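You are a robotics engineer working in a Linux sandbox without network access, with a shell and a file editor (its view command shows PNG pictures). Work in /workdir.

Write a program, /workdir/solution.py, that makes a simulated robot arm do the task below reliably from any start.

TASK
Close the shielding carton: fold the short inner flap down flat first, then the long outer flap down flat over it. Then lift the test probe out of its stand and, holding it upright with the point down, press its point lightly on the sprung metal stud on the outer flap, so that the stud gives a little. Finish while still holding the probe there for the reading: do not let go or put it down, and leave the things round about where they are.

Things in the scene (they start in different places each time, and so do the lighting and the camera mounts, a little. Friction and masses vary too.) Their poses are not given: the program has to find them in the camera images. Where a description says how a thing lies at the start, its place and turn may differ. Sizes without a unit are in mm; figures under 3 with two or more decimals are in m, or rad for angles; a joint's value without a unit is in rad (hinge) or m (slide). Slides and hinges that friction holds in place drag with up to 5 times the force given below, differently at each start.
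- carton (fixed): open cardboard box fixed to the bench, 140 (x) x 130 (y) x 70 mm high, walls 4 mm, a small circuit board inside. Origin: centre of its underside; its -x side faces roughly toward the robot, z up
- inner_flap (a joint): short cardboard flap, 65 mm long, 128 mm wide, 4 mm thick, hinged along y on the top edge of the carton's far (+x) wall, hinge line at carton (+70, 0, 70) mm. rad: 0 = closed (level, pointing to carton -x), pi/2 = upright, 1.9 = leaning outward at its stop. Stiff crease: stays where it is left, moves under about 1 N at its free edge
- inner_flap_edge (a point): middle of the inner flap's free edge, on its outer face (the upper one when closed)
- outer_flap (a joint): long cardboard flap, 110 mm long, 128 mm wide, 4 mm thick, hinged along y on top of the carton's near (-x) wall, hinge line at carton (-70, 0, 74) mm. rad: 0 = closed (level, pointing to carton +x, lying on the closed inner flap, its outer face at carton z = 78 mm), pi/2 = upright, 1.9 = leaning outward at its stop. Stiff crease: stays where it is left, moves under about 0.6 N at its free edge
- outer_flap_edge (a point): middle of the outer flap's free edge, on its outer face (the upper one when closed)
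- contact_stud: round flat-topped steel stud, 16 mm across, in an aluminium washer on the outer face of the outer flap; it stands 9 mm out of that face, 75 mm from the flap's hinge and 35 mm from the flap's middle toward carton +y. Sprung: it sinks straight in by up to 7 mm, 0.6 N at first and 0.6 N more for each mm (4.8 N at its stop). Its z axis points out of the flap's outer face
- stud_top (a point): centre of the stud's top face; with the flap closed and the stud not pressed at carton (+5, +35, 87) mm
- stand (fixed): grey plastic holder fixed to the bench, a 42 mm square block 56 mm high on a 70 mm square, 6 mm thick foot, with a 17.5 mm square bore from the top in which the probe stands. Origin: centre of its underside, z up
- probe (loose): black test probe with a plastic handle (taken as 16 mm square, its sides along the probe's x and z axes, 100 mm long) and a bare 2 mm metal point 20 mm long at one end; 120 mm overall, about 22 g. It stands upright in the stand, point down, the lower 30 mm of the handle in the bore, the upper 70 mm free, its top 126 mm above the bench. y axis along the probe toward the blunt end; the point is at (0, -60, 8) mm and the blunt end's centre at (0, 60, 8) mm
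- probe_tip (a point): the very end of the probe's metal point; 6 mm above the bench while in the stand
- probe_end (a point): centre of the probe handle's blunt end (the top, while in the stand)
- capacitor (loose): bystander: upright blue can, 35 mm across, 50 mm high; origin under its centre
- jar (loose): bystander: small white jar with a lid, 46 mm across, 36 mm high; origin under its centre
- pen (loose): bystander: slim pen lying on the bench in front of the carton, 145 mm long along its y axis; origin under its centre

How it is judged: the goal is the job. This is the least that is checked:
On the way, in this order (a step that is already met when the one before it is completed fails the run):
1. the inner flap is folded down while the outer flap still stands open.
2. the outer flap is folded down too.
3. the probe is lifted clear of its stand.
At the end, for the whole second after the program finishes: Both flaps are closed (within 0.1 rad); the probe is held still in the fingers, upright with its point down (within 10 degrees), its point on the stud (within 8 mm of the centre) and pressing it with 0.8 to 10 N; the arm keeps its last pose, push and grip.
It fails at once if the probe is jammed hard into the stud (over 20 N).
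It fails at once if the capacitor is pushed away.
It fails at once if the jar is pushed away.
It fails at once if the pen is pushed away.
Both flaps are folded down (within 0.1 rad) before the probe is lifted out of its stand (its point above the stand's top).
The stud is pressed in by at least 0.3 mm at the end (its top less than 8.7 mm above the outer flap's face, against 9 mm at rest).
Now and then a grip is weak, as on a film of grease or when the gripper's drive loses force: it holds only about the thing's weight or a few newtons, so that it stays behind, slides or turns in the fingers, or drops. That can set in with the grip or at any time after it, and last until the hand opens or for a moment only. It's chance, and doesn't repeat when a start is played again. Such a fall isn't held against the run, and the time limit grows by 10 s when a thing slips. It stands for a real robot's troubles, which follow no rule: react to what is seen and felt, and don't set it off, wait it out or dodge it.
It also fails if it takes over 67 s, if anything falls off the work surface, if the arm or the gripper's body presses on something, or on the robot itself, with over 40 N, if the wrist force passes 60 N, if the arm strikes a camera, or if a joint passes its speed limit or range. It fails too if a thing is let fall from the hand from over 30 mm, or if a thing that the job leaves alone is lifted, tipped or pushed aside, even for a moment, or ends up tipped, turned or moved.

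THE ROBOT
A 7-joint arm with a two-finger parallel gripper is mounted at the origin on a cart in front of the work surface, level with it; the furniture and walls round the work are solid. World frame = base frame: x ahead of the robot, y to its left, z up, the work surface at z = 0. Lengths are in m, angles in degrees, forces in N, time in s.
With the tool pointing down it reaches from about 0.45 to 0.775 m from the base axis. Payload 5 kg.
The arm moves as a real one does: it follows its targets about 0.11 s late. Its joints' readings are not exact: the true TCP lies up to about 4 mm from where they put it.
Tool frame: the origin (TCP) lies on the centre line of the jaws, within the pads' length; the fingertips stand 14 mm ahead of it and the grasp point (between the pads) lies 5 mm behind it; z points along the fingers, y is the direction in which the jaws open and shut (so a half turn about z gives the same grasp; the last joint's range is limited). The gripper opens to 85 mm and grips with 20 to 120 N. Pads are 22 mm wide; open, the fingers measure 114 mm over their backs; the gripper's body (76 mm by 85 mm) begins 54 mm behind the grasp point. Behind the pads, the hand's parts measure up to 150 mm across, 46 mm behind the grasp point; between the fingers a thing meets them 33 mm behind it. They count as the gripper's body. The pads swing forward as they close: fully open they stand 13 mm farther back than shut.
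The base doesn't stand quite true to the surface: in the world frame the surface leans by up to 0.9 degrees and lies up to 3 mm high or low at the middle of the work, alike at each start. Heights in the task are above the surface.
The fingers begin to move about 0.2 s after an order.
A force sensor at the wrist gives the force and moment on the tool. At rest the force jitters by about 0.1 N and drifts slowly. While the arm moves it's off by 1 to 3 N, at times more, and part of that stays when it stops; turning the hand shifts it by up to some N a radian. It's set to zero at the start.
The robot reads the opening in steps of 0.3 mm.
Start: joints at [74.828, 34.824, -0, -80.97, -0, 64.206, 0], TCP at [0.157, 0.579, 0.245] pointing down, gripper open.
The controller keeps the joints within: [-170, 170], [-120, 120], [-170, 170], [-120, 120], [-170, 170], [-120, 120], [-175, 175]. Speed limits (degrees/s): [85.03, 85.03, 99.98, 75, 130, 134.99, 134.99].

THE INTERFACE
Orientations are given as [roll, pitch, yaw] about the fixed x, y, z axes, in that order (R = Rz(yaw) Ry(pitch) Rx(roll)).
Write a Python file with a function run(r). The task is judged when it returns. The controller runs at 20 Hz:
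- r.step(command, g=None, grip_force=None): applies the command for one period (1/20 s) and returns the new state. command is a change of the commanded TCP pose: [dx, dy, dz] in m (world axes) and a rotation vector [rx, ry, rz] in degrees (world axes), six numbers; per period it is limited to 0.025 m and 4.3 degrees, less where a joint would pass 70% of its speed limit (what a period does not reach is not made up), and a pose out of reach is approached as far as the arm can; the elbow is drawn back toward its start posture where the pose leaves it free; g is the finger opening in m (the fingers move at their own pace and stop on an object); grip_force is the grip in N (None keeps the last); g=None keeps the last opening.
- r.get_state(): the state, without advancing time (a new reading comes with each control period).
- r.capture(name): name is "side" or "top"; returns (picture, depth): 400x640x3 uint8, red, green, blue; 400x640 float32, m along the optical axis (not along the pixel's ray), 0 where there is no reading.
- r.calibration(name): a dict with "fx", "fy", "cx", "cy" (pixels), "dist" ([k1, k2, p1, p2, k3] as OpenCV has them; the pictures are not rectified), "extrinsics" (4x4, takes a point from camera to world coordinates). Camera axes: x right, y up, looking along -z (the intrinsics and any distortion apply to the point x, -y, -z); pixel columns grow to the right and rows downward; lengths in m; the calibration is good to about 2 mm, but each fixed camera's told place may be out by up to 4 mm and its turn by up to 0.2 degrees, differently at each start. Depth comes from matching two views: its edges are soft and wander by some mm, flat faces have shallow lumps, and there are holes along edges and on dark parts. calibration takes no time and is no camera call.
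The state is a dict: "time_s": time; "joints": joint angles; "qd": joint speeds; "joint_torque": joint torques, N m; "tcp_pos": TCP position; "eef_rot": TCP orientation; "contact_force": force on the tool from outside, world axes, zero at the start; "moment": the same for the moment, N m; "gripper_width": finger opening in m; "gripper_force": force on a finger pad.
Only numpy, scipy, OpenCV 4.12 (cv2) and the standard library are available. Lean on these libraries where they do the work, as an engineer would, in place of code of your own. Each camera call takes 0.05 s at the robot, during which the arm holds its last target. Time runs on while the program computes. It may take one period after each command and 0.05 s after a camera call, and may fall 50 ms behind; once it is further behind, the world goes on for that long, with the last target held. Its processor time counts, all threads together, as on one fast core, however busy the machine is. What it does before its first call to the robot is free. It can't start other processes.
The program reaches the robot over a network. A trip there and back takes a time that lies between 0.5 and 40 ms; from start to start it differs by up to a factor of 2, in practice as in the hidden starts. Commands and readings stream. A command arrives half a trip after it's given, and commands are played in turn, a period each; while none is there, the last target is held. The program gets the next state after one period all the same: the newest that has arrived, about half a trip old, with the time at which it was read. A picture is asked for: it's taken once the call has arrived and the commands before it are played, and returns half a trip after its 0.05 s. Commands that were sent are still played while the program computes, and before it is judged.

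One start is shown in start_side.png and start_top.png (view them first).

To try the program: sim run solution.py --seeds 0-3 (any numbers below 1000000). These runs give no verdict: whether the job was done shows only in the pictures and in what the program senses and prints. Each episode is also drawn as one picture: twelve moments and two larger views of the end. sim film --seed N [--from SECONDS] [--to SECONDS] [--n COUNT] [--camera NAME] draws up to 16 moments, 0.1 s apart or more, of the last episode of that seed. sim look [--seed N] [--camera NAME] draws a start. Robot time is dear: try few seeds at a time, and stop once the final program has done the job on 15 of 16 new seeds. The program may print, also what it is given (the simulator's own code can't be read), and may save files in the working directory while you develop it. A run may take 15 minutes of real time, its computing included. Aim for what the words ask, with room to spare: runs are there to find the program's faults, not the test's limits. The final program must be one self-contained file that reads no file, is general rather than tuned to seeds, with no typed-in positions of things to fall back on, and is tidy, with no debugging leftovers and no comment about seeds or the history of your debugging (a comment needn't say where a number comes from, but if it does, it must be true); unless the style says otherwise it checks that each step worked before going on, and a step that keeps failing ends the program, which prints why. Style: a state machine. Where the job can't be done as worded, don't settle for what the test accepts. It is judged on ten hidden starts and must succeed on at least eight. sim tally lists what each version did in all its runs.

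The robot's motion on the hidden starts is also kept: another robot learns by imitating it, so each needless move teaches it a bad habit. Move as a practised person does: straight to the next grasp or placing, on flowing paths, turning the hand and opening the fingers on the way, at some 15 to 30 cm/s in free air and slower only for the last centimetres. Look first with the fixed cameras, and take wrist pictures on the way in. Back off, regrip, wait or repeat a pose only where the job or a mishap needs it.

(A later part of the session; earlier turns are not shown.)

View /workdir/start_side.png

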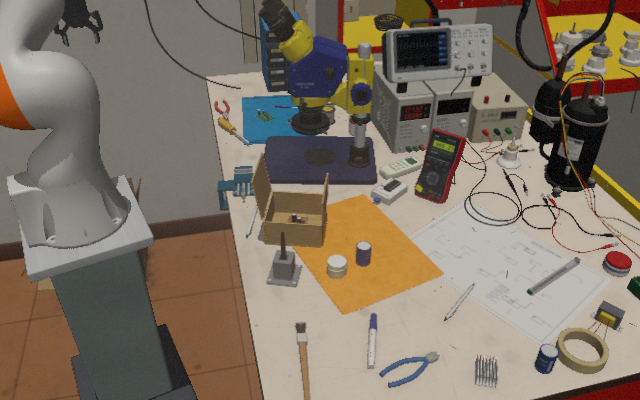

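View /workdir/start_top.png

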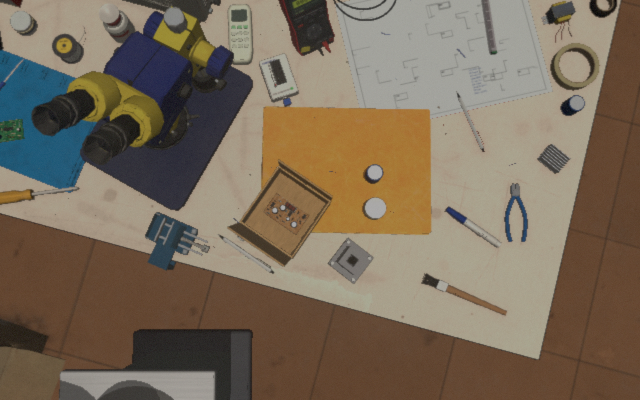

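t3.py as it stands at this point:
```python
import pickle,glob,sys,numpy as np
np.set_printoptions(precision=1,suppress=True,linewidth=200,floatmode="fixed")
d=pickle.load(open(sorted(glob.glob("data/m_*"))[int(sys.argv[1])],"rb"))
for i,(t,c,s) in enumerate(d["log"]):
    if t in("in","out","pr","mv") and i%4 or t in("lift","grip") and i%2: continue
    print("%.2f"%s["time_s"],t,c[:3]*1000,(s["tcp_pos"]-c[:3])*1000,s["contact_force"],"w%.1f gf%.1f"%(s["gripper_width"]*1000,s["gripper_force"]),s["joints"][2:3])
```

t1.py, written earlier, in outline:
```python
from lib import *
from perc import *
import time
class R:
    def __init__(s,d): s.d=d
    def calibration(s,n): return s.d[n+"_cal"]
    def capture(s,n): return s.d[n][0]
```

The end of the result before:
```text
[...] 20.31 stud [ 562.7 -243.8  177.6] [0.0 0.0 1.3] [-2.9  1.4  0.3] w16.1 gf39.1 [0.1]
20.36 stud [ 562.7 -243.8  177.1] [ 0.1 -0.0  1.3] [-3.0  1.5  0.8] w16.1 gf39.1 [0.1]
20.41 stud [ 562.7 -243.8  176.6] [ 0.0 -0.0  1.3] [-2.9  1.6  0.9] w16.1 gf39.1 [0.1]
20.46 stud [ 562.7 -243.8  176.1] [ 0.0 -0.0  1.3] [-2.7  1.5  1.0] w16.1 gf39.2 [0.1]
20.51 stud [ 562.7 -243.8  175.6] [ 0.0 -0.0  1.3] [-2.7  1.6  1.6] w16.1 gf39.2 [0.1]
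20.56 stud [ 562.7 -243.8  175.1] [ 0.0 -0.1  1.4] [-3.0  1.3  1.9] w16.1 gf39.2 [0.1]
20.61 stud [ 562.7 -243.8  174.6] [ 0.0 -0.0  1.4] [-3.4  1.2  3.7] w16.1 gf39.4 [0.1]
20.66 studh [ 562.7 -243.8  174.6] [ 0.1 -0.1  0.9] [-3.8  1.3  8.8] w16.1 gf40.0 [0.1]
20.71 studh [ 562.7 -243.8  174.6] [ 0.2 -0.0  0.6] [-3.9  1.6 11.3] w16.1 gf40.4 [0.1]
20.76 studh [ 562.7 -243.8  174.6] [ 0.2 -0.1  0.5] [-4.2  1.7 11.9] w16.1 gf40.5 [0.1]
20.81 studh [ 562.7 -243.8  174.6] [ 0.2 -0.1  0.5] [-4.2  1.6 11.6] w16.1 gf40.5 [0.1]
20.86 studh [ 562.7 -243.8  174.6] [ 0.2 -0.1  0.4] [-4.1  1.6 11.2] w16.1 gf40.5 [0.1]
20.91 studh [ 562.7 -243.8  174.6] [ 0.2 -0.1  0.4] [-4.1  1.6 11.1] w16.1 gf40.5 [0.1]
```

```bash
cd /workdir; python3 t3.py 1 | grep -E "grip|stud|inph|outph"; cat > t4.py <<'E'
from t1 import *
rows=[]
for f in sorted(glob.glob("data/m_*")):
    d=pickle.load(open(f,"rb"));C=Frame(d["C"][:2],d["C"][2],d["b"]);row=[]
    r=R({"top_cal":d["cal"]["top"],"side_cal":d["cal"]["side"]})
    for tag,n,p in(("1","top",C.world([.005,.035,.087])),("1","side",C.world([.005,.035,.087])),("2","side",[*d["S"][:2],.09]),("3","side",[*d["S"][:2],.16]),("4","side",C.world([.005,.035,.13])),("5","side",C.world([.005,.035,.13]))):
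        u,v=Camera(r,n).project(p).round().astype(int)
        im=d["pics"][tag,n][0][v-40:v+40,u-35:u+35,::-1]
        row.append(cv2.resize(np.uint8(255*(im/255)**.7),None,fx=8,fy=8,interpolation=cv2.INTER_NEAREST))
    rows+=[np.hstack(row[:3]),np.hstack(row[3:])]
cv2.imwrite("t.png",cv2.resize(np.vstack(rows),None,fx=.75,fy=.75,interpolation=cv2.INTER_NEAREST))
E
python3 t4.py
```

View /workdir/t.png

```text
6.53 inph [ 560.2 -327.3   85.8] [-0.2  0.5  1.3] [-7.6  4.8 25.0] w-0.0 gf12.6 [-9.2]
6.58 inph [ 560.2 -327.3   85.8] [-0.1  0.5  1.1] [-9.7  6.2 32.9] w-0.0 gf16.6 [-9.0]
6.62 inph [ 560.2 -327.3   85.8] [-0.1  0.4  1.0] [-10.8   6.9  35.6] w-0.0 gf17.9 [-8.8]
6.67 inph [ 560.2 -327.3   85.8] [-0.1  0.4  1.0] [-11.0   7.1  36.1] w0.0 gf18.1 [-8.7]
6.72 inph [ 560.2 -327.3   85.8] [-0.1  0.4  1.0] [-11.0   7.1  36.1] w0.0 gf18.1 [-8.5]
6.78 inph [ 560.2 -327.3   85.8] [-0.1  0.4  1.0] [-11.0   7.1  36.0] w0.0 gf18.1 [-8.3]
11.03 outph [ 541.7 -309.0   89.2] [ 0.2 -0.3  1.6] [-4.2 -2.4 29.0] w0.0 gf14.5 [-1.7]
11.07 outph [ 541.7 -309.0   89.2] [ 0.2 -0.3  1.4] [-6.8 -0.8 38.0] w0.0 gf19.1 [-1.7]
11.12 outph [ 541.7 -309.0   89.2] [ 0.3 -0.3  1.3] [-7.9 -0.3 41.0] w0.0 gf20.5 [-1.6]
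11.18 outph [ 541.7 -309.0   89.2] [ 0.3 -0.3  1.4] [-8.3 -0.1 41.4] w0.0 gf20.8 [-1.6]
11.22 outph [ 541.7 -309.0   89.2] [ 0.3 -0.3  1.3] [-8.2 -0.0 41.6] w0.0 gf20.8 [-1.6]
11.28 outph [ 541.7 -309.0   89.2] [ 0.3 -0.3  1.3] [-8.4  0.0 41.5] w0.0 gf20.8 [-1.5]
13.25 grip [ 457.1 -433.1   95.5] [-0.0  0.0  0.0] [ 1.5 -4.2  0.1] w45.1 gf0.0 [-1.4]
13.35 grip [ 457.1 -433.1   95.5] [-0.0  0.0 -0.0] [ 1.4 -4.3  0.2] w45.1 gf0.0 [-1.4]
13.45 grip [ 457.1 -433.1   95.5] [-0.0  0.1  0.0] [ 1.3 -4.2  0.0] w37.9 gf0.0 [-1.3]
13.55 grip [ 457.1 -433.1   95.5] [-0.0  0.0  0.0] [ 1.5 -4.2  0.1] w23.0 gf0.2 [-1.3]
13.65 grip [ 457.1 -433.1   95.5] [-1.3 -1.4  0.3] [-13.7 -17.4   8.1] w16.4 gf38.6 [-1.4]
13.75 grip [ 457.1 -433.1   95.5] [-1.2 -1.4  0.3] [-14.0 -17.6   8.1] w16.4 gf38.6 [-1.3]
13.85 grip [ 457.1 -433.1   95.5] [-1.4 -1.4  0.2] [-13.7 -19.1   2.2] w16.6 gf31.6 [-1.3]
13.95 grip [ 457.1 -433.1   95.5] [-1.0 -1.0  0.1] [-10.0 -15.0   1.6] w17.8 gf8.7 [-1.2]
14.05 grip [ 457.1 -433.1   95.5] [-1.0 -1.0  0.1] [-10.1 -15.1   1.7] w17.8 gf8.7 [-1.1]
14.15 grip [ 457.1 -433.1   95.5] [-1.0 -1.0  0.1] [-10.0 -15.0   1.6] w17.8 gf8.7 [-1.1]
14.25 grip [ 457.1 -433.1   95.5] [-1.0 -1.0  0.0] [-10.0 -15.1   1.7] w17.8 gf8.7 [-1.1]
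14.35 grip [ 457.1 -433.1   95.5] [-0.9 -1.0  0.1] [ -9.9 -15.2   1.7] w17.8 gf8.7 [-1.0]
18.30 stud [ 563.2 -281.8  188.9] [0.0 0.0 0.5] [ 1.5 -4.2 -0.3] w15.8 gf47.9 [0.4]
18.35 stud [ 563.2 -281.8  188.4] [-0.0  0.0  1.0] [ 1.4 -4.2 -0.1] w15.8 gf47.9 [0.4]
18.40 stud [ 563.2 -281.8  187.9] [0.0 0.0 1.3] [ 1.4 -4.1 -0.1] w15.8 gf47.9 [0.4]
18.45 stud [ 563.2 -281.8  187.4] [0.0 0.0 1.4] [ 1.2 -4.2 -0.2] w15.8 gf47.9 [0.4]
18.50 stud [ 563.2 -281.8  186.9] [0.0 0.0 1.4] [ 1.3 -4.3 -0.3] w15.8 gf47.9 [0.4]
18.55 stud [ 563.2 -281.8  186.4] [-0.0  0.0  1.4] [ 1.3 -4.2  0.0] w15.8 gf47.9 [0.4]
18.60 stud [ 563.2 -281.8  185.9] [-0.0  0.0  1.4] [ 1.1 -4.0 -0.1] w15.8 gf47.9 [0.4]
18.65 stud [ 563.2 -281.8  185.4] [-0.0 -0.0  1.4] [ 1.3 -4.1 -0.5] w15.8 gf47.9 [0.4]
18.70 stud [ 563.2 -281.8  184.9] [-0.0  0.0  1.4] [ 1.5 -4.3 -0.3] w15.8 gf47.9 [0.3]
18.75 stud [ 563.2 -281.8  184.4] [0.0 0.0 1.4] [ 1.4 -4.3 -0.2] w15.8 gf47.9 [0.3]
18.80 stud [ 563.2 -281.8  183.9] [-0.0  0.0  1.4] [ 1.4 -4.0 -0.3] w15.8 gf47.9 [0.3]
18.85 stud [ 563.2 -281.8  183.4] [-0.0  0.0  1.4] [ 1.3 -4.0 -0.3] w15.8 gf47.9 [0.3]
18.90 stud [ 563.2 -281.8  182.9] [-0.0  0.0  1.4] [ 1.5 -4.2 -0.4] w15.8 gf47.9 [0.3]
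18.95 stud [ 563.2 -281.8  182.4] [0.0 0.1 1.4] [ 1.5 -4.1 -0.4] w15.8 gf47.9 [0.3]
19.00 stud [ 563.2 -281.8  181.9] [0.0 0.0 1.4] [ 1.3 -4.6 -0.4] w15.8 gf47.9 [0.3]
19.05 stud [ 563.2 -281.8  181.4] [-0.0  0.0  1.4] [ 1.5 -4.4 -0.2] w15.8 gf47.9 [0.3]
19.10 stud [ 563.2 -281.8  180.9] [0.0 0.0 1.4] [ 1.5 -4.4 -0.3] w15.8 gf47.9 [0.3]
19.15 stud [ 563.2 -281.8  180.4] [0.0 0.0 1.4] [ 1.4 -4.4 -0.2] w15.8 gf47.9 [0.3]
19.20 stud [ 563.2 -281.8  179.9] [0.0 0.0 1.4] [ 1.3 -4.3 -0.1] w15.8 gf47.9 [0.3]
19.25 stud [ 563.2 -281.8  179.4] [-0.0  0.0  1.4] [ 1.1 -4.2 -0.2] w15.8 gf47.9 [0.3]
19.30 stud [ 563.2 -281.8  178.9] [0.0 0.0 1.4] [ 1.2 -4.2 -0.3] w15.8 gf47.9 [0.3]
19.35 stud [ 563.2 -281.8  178.4] [-0.0 -0.0  1.4] [ 1.4 -4.3 -0.6] w15.8 gf47.9 [0.3]
19.40 stud [ 563.2 -281.8  177.9] [-0.0  0.0  1.4] [ 1.3 -4.4 -0.6] w15.8 gf47.9 [0.3]
19.45 stud [ 563.2 -281.8  177.4] [-0.0  0.0  1.4] [ 1.2 -4.1 -0.2] w15.8 gf47.9 [0.3]
19.50 stud [ 563.2 -281.8  176.9] [-0.0  0.0  1.4] [ 1.4 -4.2  0.5] w15.8 gf47.9 [0.3]
19.55 stud [ 563.2 -281.8  176.4] [ 0.0 -0.0  1.4] [ 1.4 -4.3  0.5] w15.8 gf48.0 [0.2]
19.60 stud [ 563.2 -281.8  175.9] [ 0.0 -0.0  1.5] [ 1.5 -4.0  0.9] w15.8 gf48.0 [0.2]
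19.65 stud [ 563.2 -281.8  175.4] [ 0.0 -0.0  1.5] [ 1.4 -4.0  1.4] w15.8 gf48.0 [0.2]
19.70 stud [ 563.2 -281.8  174.9] [-0.0 -0.0  1.5] [ 1.3 -4.2  1.4] w15.8 gf48.0 [0.2]
19.75 stud [ 563.2 -281.8  174.4] [ 0.0 -0.0  1.5] [ 1.1 -4.2  1.9] w15.8 gf48.1 [0.2]
19.80 stud [ 563.2 -281.8  173.9] [0.0 0.0 1.5] [ 0.9 -3.9  3.4] w15.8 gf48.3 [0.2]
19.85 studh [ 563.2 -281.8  173.9] [ 0.1 -0.0  1.1] [ 0.4 -4.1  8.4] w15.8 gf48.7 [0.2]
19.90 studh [ 563.2 -281.8  173.9] [ 0.1 -0.1  0.8] [-0.1 -3.9 11.4] w15.8 gf49.1 [0.2]
19.95 studh [ 563.2 -281.8  173.9] [ 0.2 -0.1  0.6] [-0.0 -3.9 12.2] w15.8 gf49.2 [0.2]
20.00 studh [ 563.2 -281.8  173.9] [ 0.2 -0.1  0.5] [ 0.1 -3.7 11.9] w15.8 gf49.2 [0.2]
20.05 studh [ 563.2 -281.8  173.9] [ 0.2 -0.1  0.5] [ 0.0 -3.8 11.5] w15.8 gf49.2 [0.2]
20.10 studh [ 563.2 -281.8  173.9] [ 0.2 -0.1  0.5] [ 0.1 -3.8 11.5] w15.8 gf49.2 [0.2]
```

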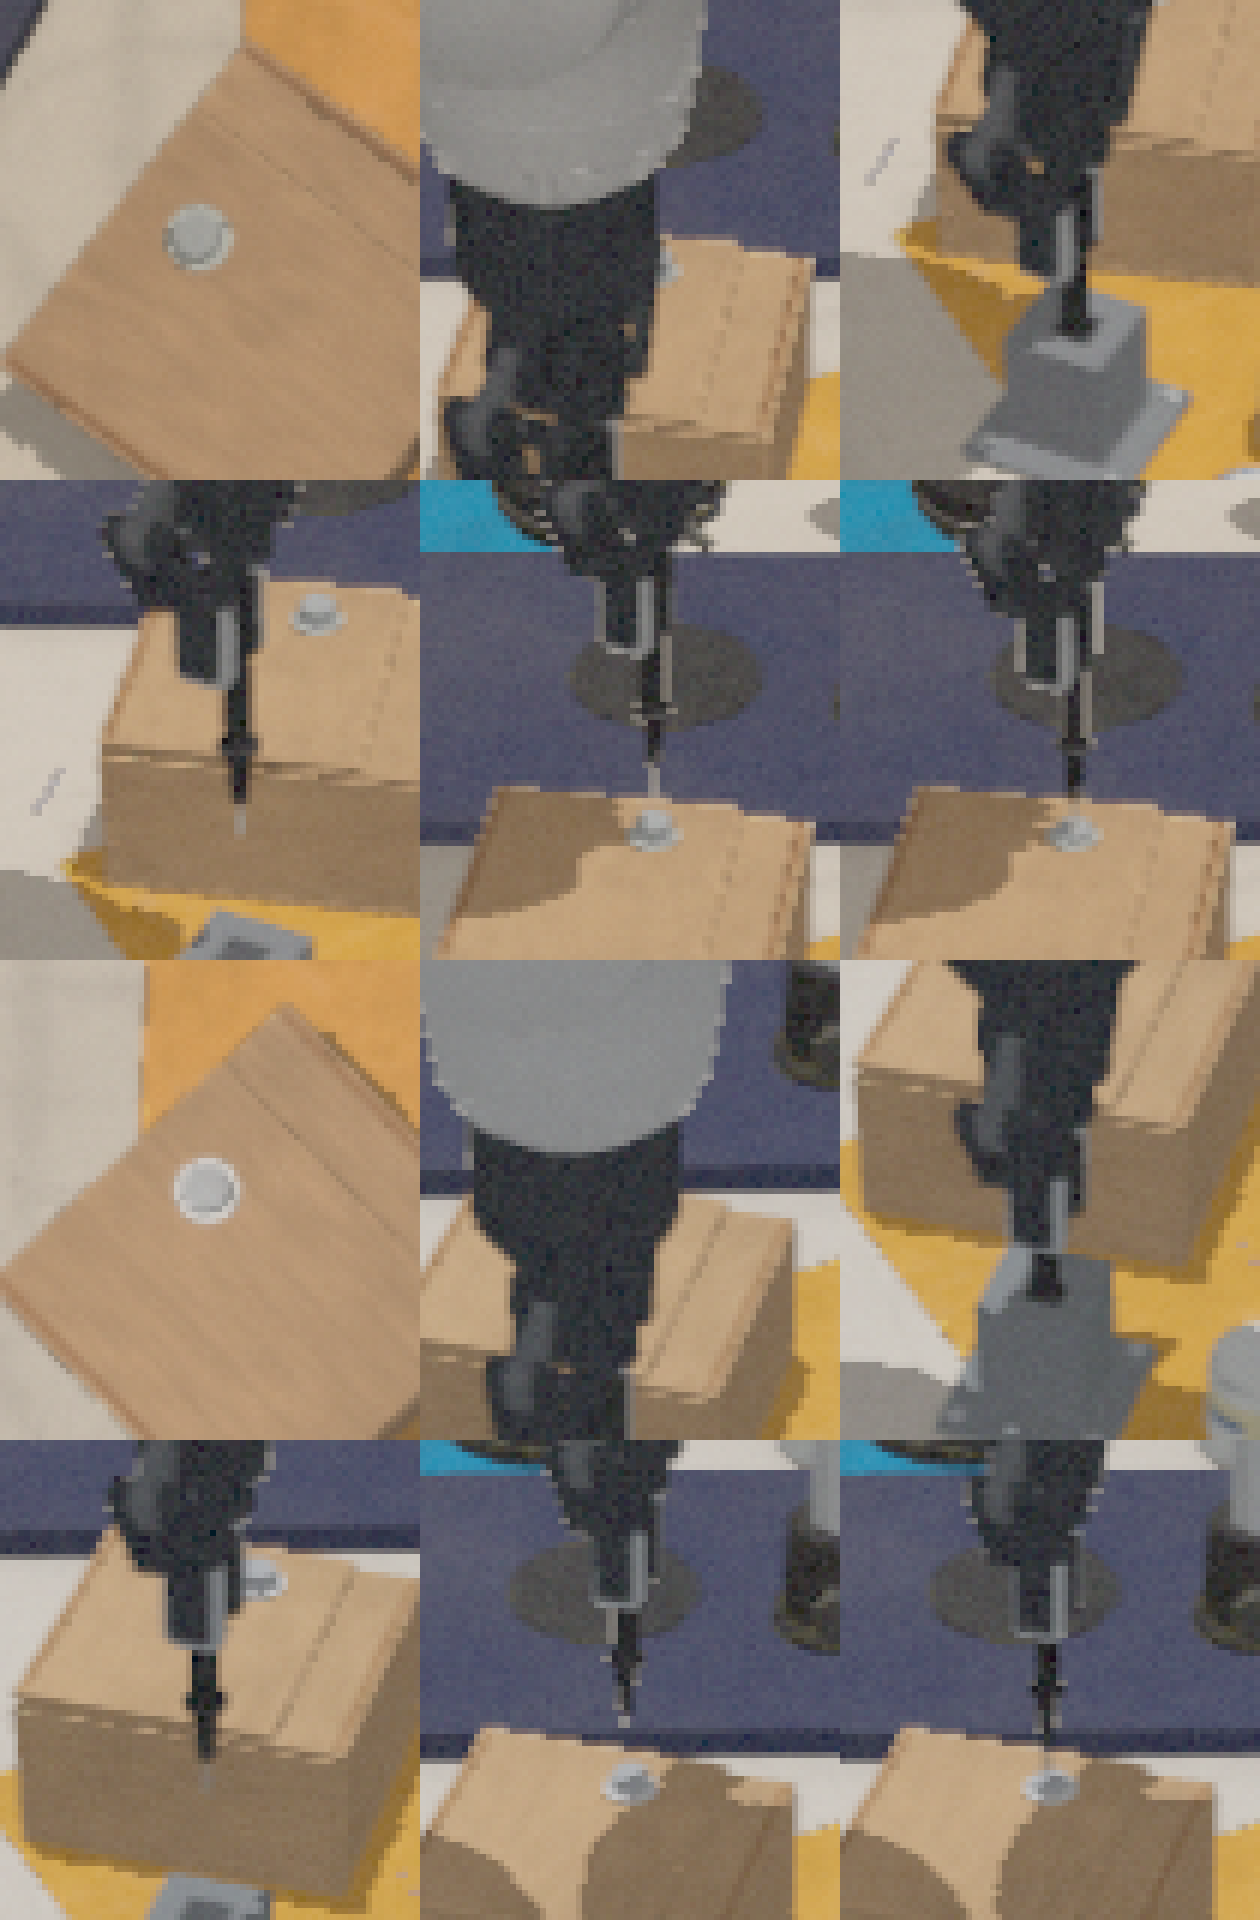

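```bash
cd /workdir; python3 t3.py 1 | grep -E " (lift|h|mv) "; python3 - <<'E'
import pickle,glob,numpy as np
np.set_printoptions(precision=3,suppress=True,linewidth=200)
for f in sorted(glob.glob("data/m_*")):
    d=pickle.load(open(f,"rb"));print(d["C"],d["S"],d["b"])
    L=d["log"]
    for i,(t,c,s) in enumerate(L):
        if t in("grip","lift","h","stud","studh") and i%5==0: print(t,s["contact_force"],s["moment"],s["eef_rot"],round(s["gripper_force"],1))
E
```

```text
14.63 lift [ 457.1 -433.1   96.4] [-1.1 -1.1 -0.8] [-10.2 -15.5   1.5] w17.8 gf8.6 [-1.0]
14.73 lift [ 457.1 -433.1  102.7] [-1.1 -0.9 -6.7] [-10.2 -15.2  -1.0] w17.8 gf8.6 [-1.0]
14.83 lift [ 457.1 -433.1  110.6] [ -1.4  -1.0 -10.6] [-13.5 -17.6  -7.2] w16.4 gf38.9 [-0.9]
14.93 lift [ 457.1 -433.1  118.5] [ -1.3  -0.9 -11.2] [-10.8 -15.8  -5.8] w16.4 gf38.9 [-0.9]
15.03 lift [ 457.1 -433.1  126.3] [ -1.2  -0.9 -11.1] [ -9.4 -14.5  -4.9] w16.4 gf39.0 [-0.9]
15.13 lift [ 457.1 -433.1  134.2] [ -1.0  -0.8 -11.2] [ -8.9 -12.7  -4.3] w16.4 gf39.0 [-0.9]
15.23 lift [ 457.1 -433.1  142.1] [ -0.5  -0.4 -11.0] [ 2.0 -3.8 -0.7] w15.8 gf47.9 [-0.8]
15.33 lift [ 457.1 -433.1  150.0] [ -0.0   0.0 -11.0] [ 1.0 -4.0 -1.0] w15.8 gf47.9 [-0.7]
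15.43 lift [ 457.1 -433.1  157.9] [ -0.0   0.0 -11.0] [ 1.7 -4.3 -0.5] w15.8 gf47.9 [-0.7]
15.53 lift [ 457.1 -433.1  165.7] [  0.0   0.0 -10.9] [ 1.2 -4.5 -0.5] w15.8 gf47.9 [-0.7]
15.63 lift [ 457.1 -433.1  173.6] [ -0.0  -0.0 -10.9] [ 1.8 -4.5 -0.3] w15.8 gf47.9 [-0.7]
15.73 lift [ 457.1 -433.1  181.5] [ -0.0   0.0 -11.0] [ 2.3 -4.0 -0.1] w15.8 gf47.9 [-0.7]
15.83 lift [ 457.1 -433.1  189.4] [ -0.0  -0.0 -11.0] [ 1.9 -3.9 -0.3] w15.8 gf47.9 [-0.6]
15.93 lift [ 457.1 -433.1  197.1] [ -0.0  -0.0 -10.8] [ 1.5 -4.2 -0.7] w15.8 gf47.9 [-0.6]
16.03 lift [ 457.1 -433.1  200.5] [-0.0 -0.0 -6.5] [ 1.8 -4.4  0.5] w15.8 gf47.9 [-0.6]
16.08 h [ 457.1 -433.1  200.5] [ 0.0 -0.0 -3.3] [ 2.0 -4.4  0.7] w15.8 gf47.9 [-0.6]
16.13 h [ 457.1 -433.1  200.5] [ 0.1 -0.0 -1.2] [ 1.5 -4.3  0.5] w15.8 gf47.9 [-0.6]
16.18 h [ 457.1 -433.1  200.5] [ 0.0 -0.1 -0.4] [ 1.3 -4.4  0.2] w15.8 gf47.9 [-0.6]
16.23 h [ 457.1 -433.1  200.5] [ 0.0 -0.0 -0.1] [ 1.4 -4.2 -0.3] w15.8 gf47.9 [-0.6]
16.52 mv [ 459.0 -430.4  200.3] [-1.8 -2.6  0.2] [ 1.2 -4.3 -0.2] w15.8 gf47.9 [-0.5]
16.72 mv [ 474.1 -408.9  198.7] [-11.7 -16.6   1.2] [ 0.4 -4.7 -0.3] w15.8 gf47.9 [-0.5]
16.92 mv [ 496.3 -377.2  196.4] [-15.4 -22.1   1.6] [ 1.4 -4.5 -1.0] w15.8 gf47.9 [-0.2]
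17.12 mv [ 518.5 -345.6  194.1] [-15.4 -22.1   1.7] [ 1.5 -3.7  0.8] w15.8 gf47.9 [-0.0]
17.32 mv [ 540.7 -313.9  191.8] [-15.4 -22.1   1.7] [ 1.0 -4.1 -0.3] w15.8 gf47.9 [0.2]
17.52 mv [ 559.0 -287.8  189.9] [-11.7 -16.8   1.2] [ 2.3 -2.4 -1.7] w15.8 gf47.9 [0.4]
17.72 h [ 563.2 -281.8  189.4] [-1.9 -2.7  0.2] [ 1.4 -2.6 -0.4] w15.8 gf47.9 [0.5]
17.77 h [ 563.2 -281.8  189.4] [-0.8 -1.0  0.1] [ 1.7 -3.3 -0.5] w15.8 gf47.9 [0.5]
17.82 h [ 563.2 -281.8  189.4] [-0.2 -0.3  0.1] [ 1.6 -3.9 -0.3] w15.8 gf47.9 [0.5]
17.87 h [ 563.2 -281.8  189.4] [-0.1 -0.1  0.0] [ 1.5 -4.0 -0.3] w15.8 gf47.9 [0.5]
17.92 h [ 563.2 -281.8  189.4] [0.0 0.0 0.0] [ 1.4 -4.1 -0.3] w15.8 gf47.9 [0.4]
17.97 h [ 563.2 -281.8  189.4] [-0.0  0.0  0.0] [ 1.3 -4.2 -0.3] w15.8 gf47.9 [0.4]
18.02 h [ 563.2 -281.8  189.4] [-0.0  0.0 -0.0] [ 1.2 -4.1 -0.4] w15.8 gf47.9 [0.4]
18.07 h [ 563.2 -281.8  189.4] [0.0 0.0 0.0] [ 1.3 -4.1 -0.2] w15.8 gf47.9 [0.4]
[ 0.54  -0.269 -0.626  1.739  1.626] [ 0.449 -0.395  0.642] [ 0.012 -0.    -0.004]
grip [-2.611  1.424 -0.265] [-0.001  0.018 -0.038] [179.999   0.009 -53.206] 0.0
grip [-2.718  1.499 -0.104] [-0.003  0.016 -0.029] [179.996  -0.002 -53.203] 0.0
grip [-9.222 -3.131  1.316] [-1.165  1.619 -0.08 ] [179.951   0.015 -53.236] 38.6
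grip [-9.225 -3.132  1.285] [-1.169  1.612 -0.08 ] [179.951   0.013 -53.234] 38.6
grip [-9.116 -3.183  1.161] [-1.17   1.6   -0.074] [179.954   0.013 -53.238] 38.6
lift [-9.295 -3.211  1.195] [-1.206  1.644 -0.078] [179.948   0.01  -53.236] 38.6
lift [-7.775 -2.667 -1.748] [-0.944  1.31  -0.071] [179.957   0.038 -53.233] 38.7
lift [-6.233 -0.521 -1.951] [-0.681  0.96  -0.062] [179.966   0.021 -53.226] 38.7
lift [-2.729  1.158 -0.185] [ 0.002  0.021 -0.036] [179.999   0.002 -53.202] 39.0
lift [-2.886  1.911 -0.506] [ 0.004  0.017 -0.033] [-179.998    0.008  -53.2  ] 39.0
lift [-3.249  1.29  -0.48 ] [ 0.003  0.014 -0.036] [179.994   0.006 -53.207] 39.0
h [-2.681  1.711  0.718] [-0.003  0.017 -0.041] [-179.995   -0.02   -53.211] 39.0
h [-2.261  1.651 -0.308] [ 0.024 -0.    -0.035] [-179.996    0.006  -53.179] 39.0
h [-2.833  1.469 -0.203] [-0.003  0.017 -0.036] [179.999   0.002 -53.203] 39.0
stud [-2.912  1.343 -0.339] [ 0.002  0.015 -0.034] [-179.998    0.     -53.202] 39.0
stud [-2.526  1.216 -0.273] [-0.002  0.015 -0.029] [-179.999    0.003  -53.206] 39.0
stud [-2.648  1.309 -0.325] [-0.     0.017 -0.034] [180.     -0.    -53.207] 39.0
stud [-2.512  1.07  -0.195] [ 0.005  0.01  -0.04 ] [-179.998    0.001  -53.2  ] 39.0
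stud [-3.139  1.52  -0.088] [ 0.009  0.02  -0.035] [179.997   0.002 -53.205] 39.0
stud [-2.862  1.39   0.333] [ 0.003  0.031 -0.033] [-179.997    0.003  -53.203] 39.1
stud [-2.989  1.309  1.87 ] [ 0.003  0.074 -0.036] [-179.998   -0.004  -53.207] 39.2
studh [-4.188  1.611 11.617] [ 0.041  0.403 -0.04 ] [-179.985   -0.031  -53.204] 40.5
[ 0.537 -0.303 -0.781  1.687  1.551] [ 0.458 -0.433  0.754] [ 0.009 -0.    -0.006]
grip [ 1.481 -4.27  -0.163] [-0.151 -0.045 -0.041] [180.      0.002 -46.771] 0.0
grip [ 1.467 -4.174  0.073] [-0.179 -0.012 -0.045] [-179.999    0.001  -46.774] 0.2
grip [-15.222 -19.986   4.027] [-3.95   3.991 -0.013] [179.868  -0.014 -46.856] 37.9
grip [-10.058 -15.056   1.668] [-2.528  2.438 -0.016] [179.911   0.    -46.834] 8.7
grip [ -9.891 -15.066   1.626] [-2.533  2.439 -0.017] [179.912  -0.001 -46.838] 8.7
lift [-10.183 -15.156  -1.048] [-2.506  2.464 -0.02 ] [179.907   0.019 -46.838] 8.6
lift [-10.428 -14.76   -5.504] [-2.966  2.957 -0.025] [179.892   0.046 -46.837] 39.0
lift [ 2.003 -3.847 -0.698] [-0.138 -0.068 -0.04 ] [179.966   0.012 -46.806] 47.9
lift [ 1.148 -4.279  0.074] [-0.147 -0.037 -0.042] [179.999   0.003 -46.772] 47.9
lift [ 2.257 -4.016 -0.102] [-0.151 -0.046 -0.043] [-179.999    0.005  -46.775] 47.9
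lift [ 1.544 -4.245 -0.275] [-0.149 -0.043 -0.036] [179.999  -0.003 -46.77 ] 47.9
h [ 1.445 -4.228 -0.346] [-0.153 -0.047 -0.039] [-179.999   -0.011  -46.775] 47.9
h [ 1.37  -4.08  -0.309] [-0.149 -0.04  -0.037] [-179.995    0.002  -46.768] 47.9
stud [ 1.442 -4.186 -0.066] [-0.156 -0.047 -0.042] [179.998   0.001 -46.774] 47.9
stud [ 1.117 -4.024 -0.135] [-0.149 -0.049 -0.039] [179.999   0.002 -46.774] 47.9
stud [ 1.291 -4.031 -0.318] [-0.149 -0.046 -0.047] [179.998   0.006 -46.771] 47.9
stud [ 1.49  -4.378 -0.252] [-0.15  -0.05  -0.041] [-180.      -0.002  -46.768] 47.9
stud [ 1.385 -4.342 -0.595] [-0.149 -0.042 -0.043] [179.996   0.006 -46.777] 47.9
stud [ 1.544 -4.033  0.89 ] [-0.139 -0.015 -0.04 ] [179.999  -0.003 -46.779] 48.0
studh [ 0.429 -4.076  8.392] [-0.068  0.224 -0.035] [-179.999   -0.015  -46.773] 48.7
studh [ 0.053 -3.766 11.479] [-0.     0.348 -0.043] [-179.989   -0.031  -46.777] 49.2
```

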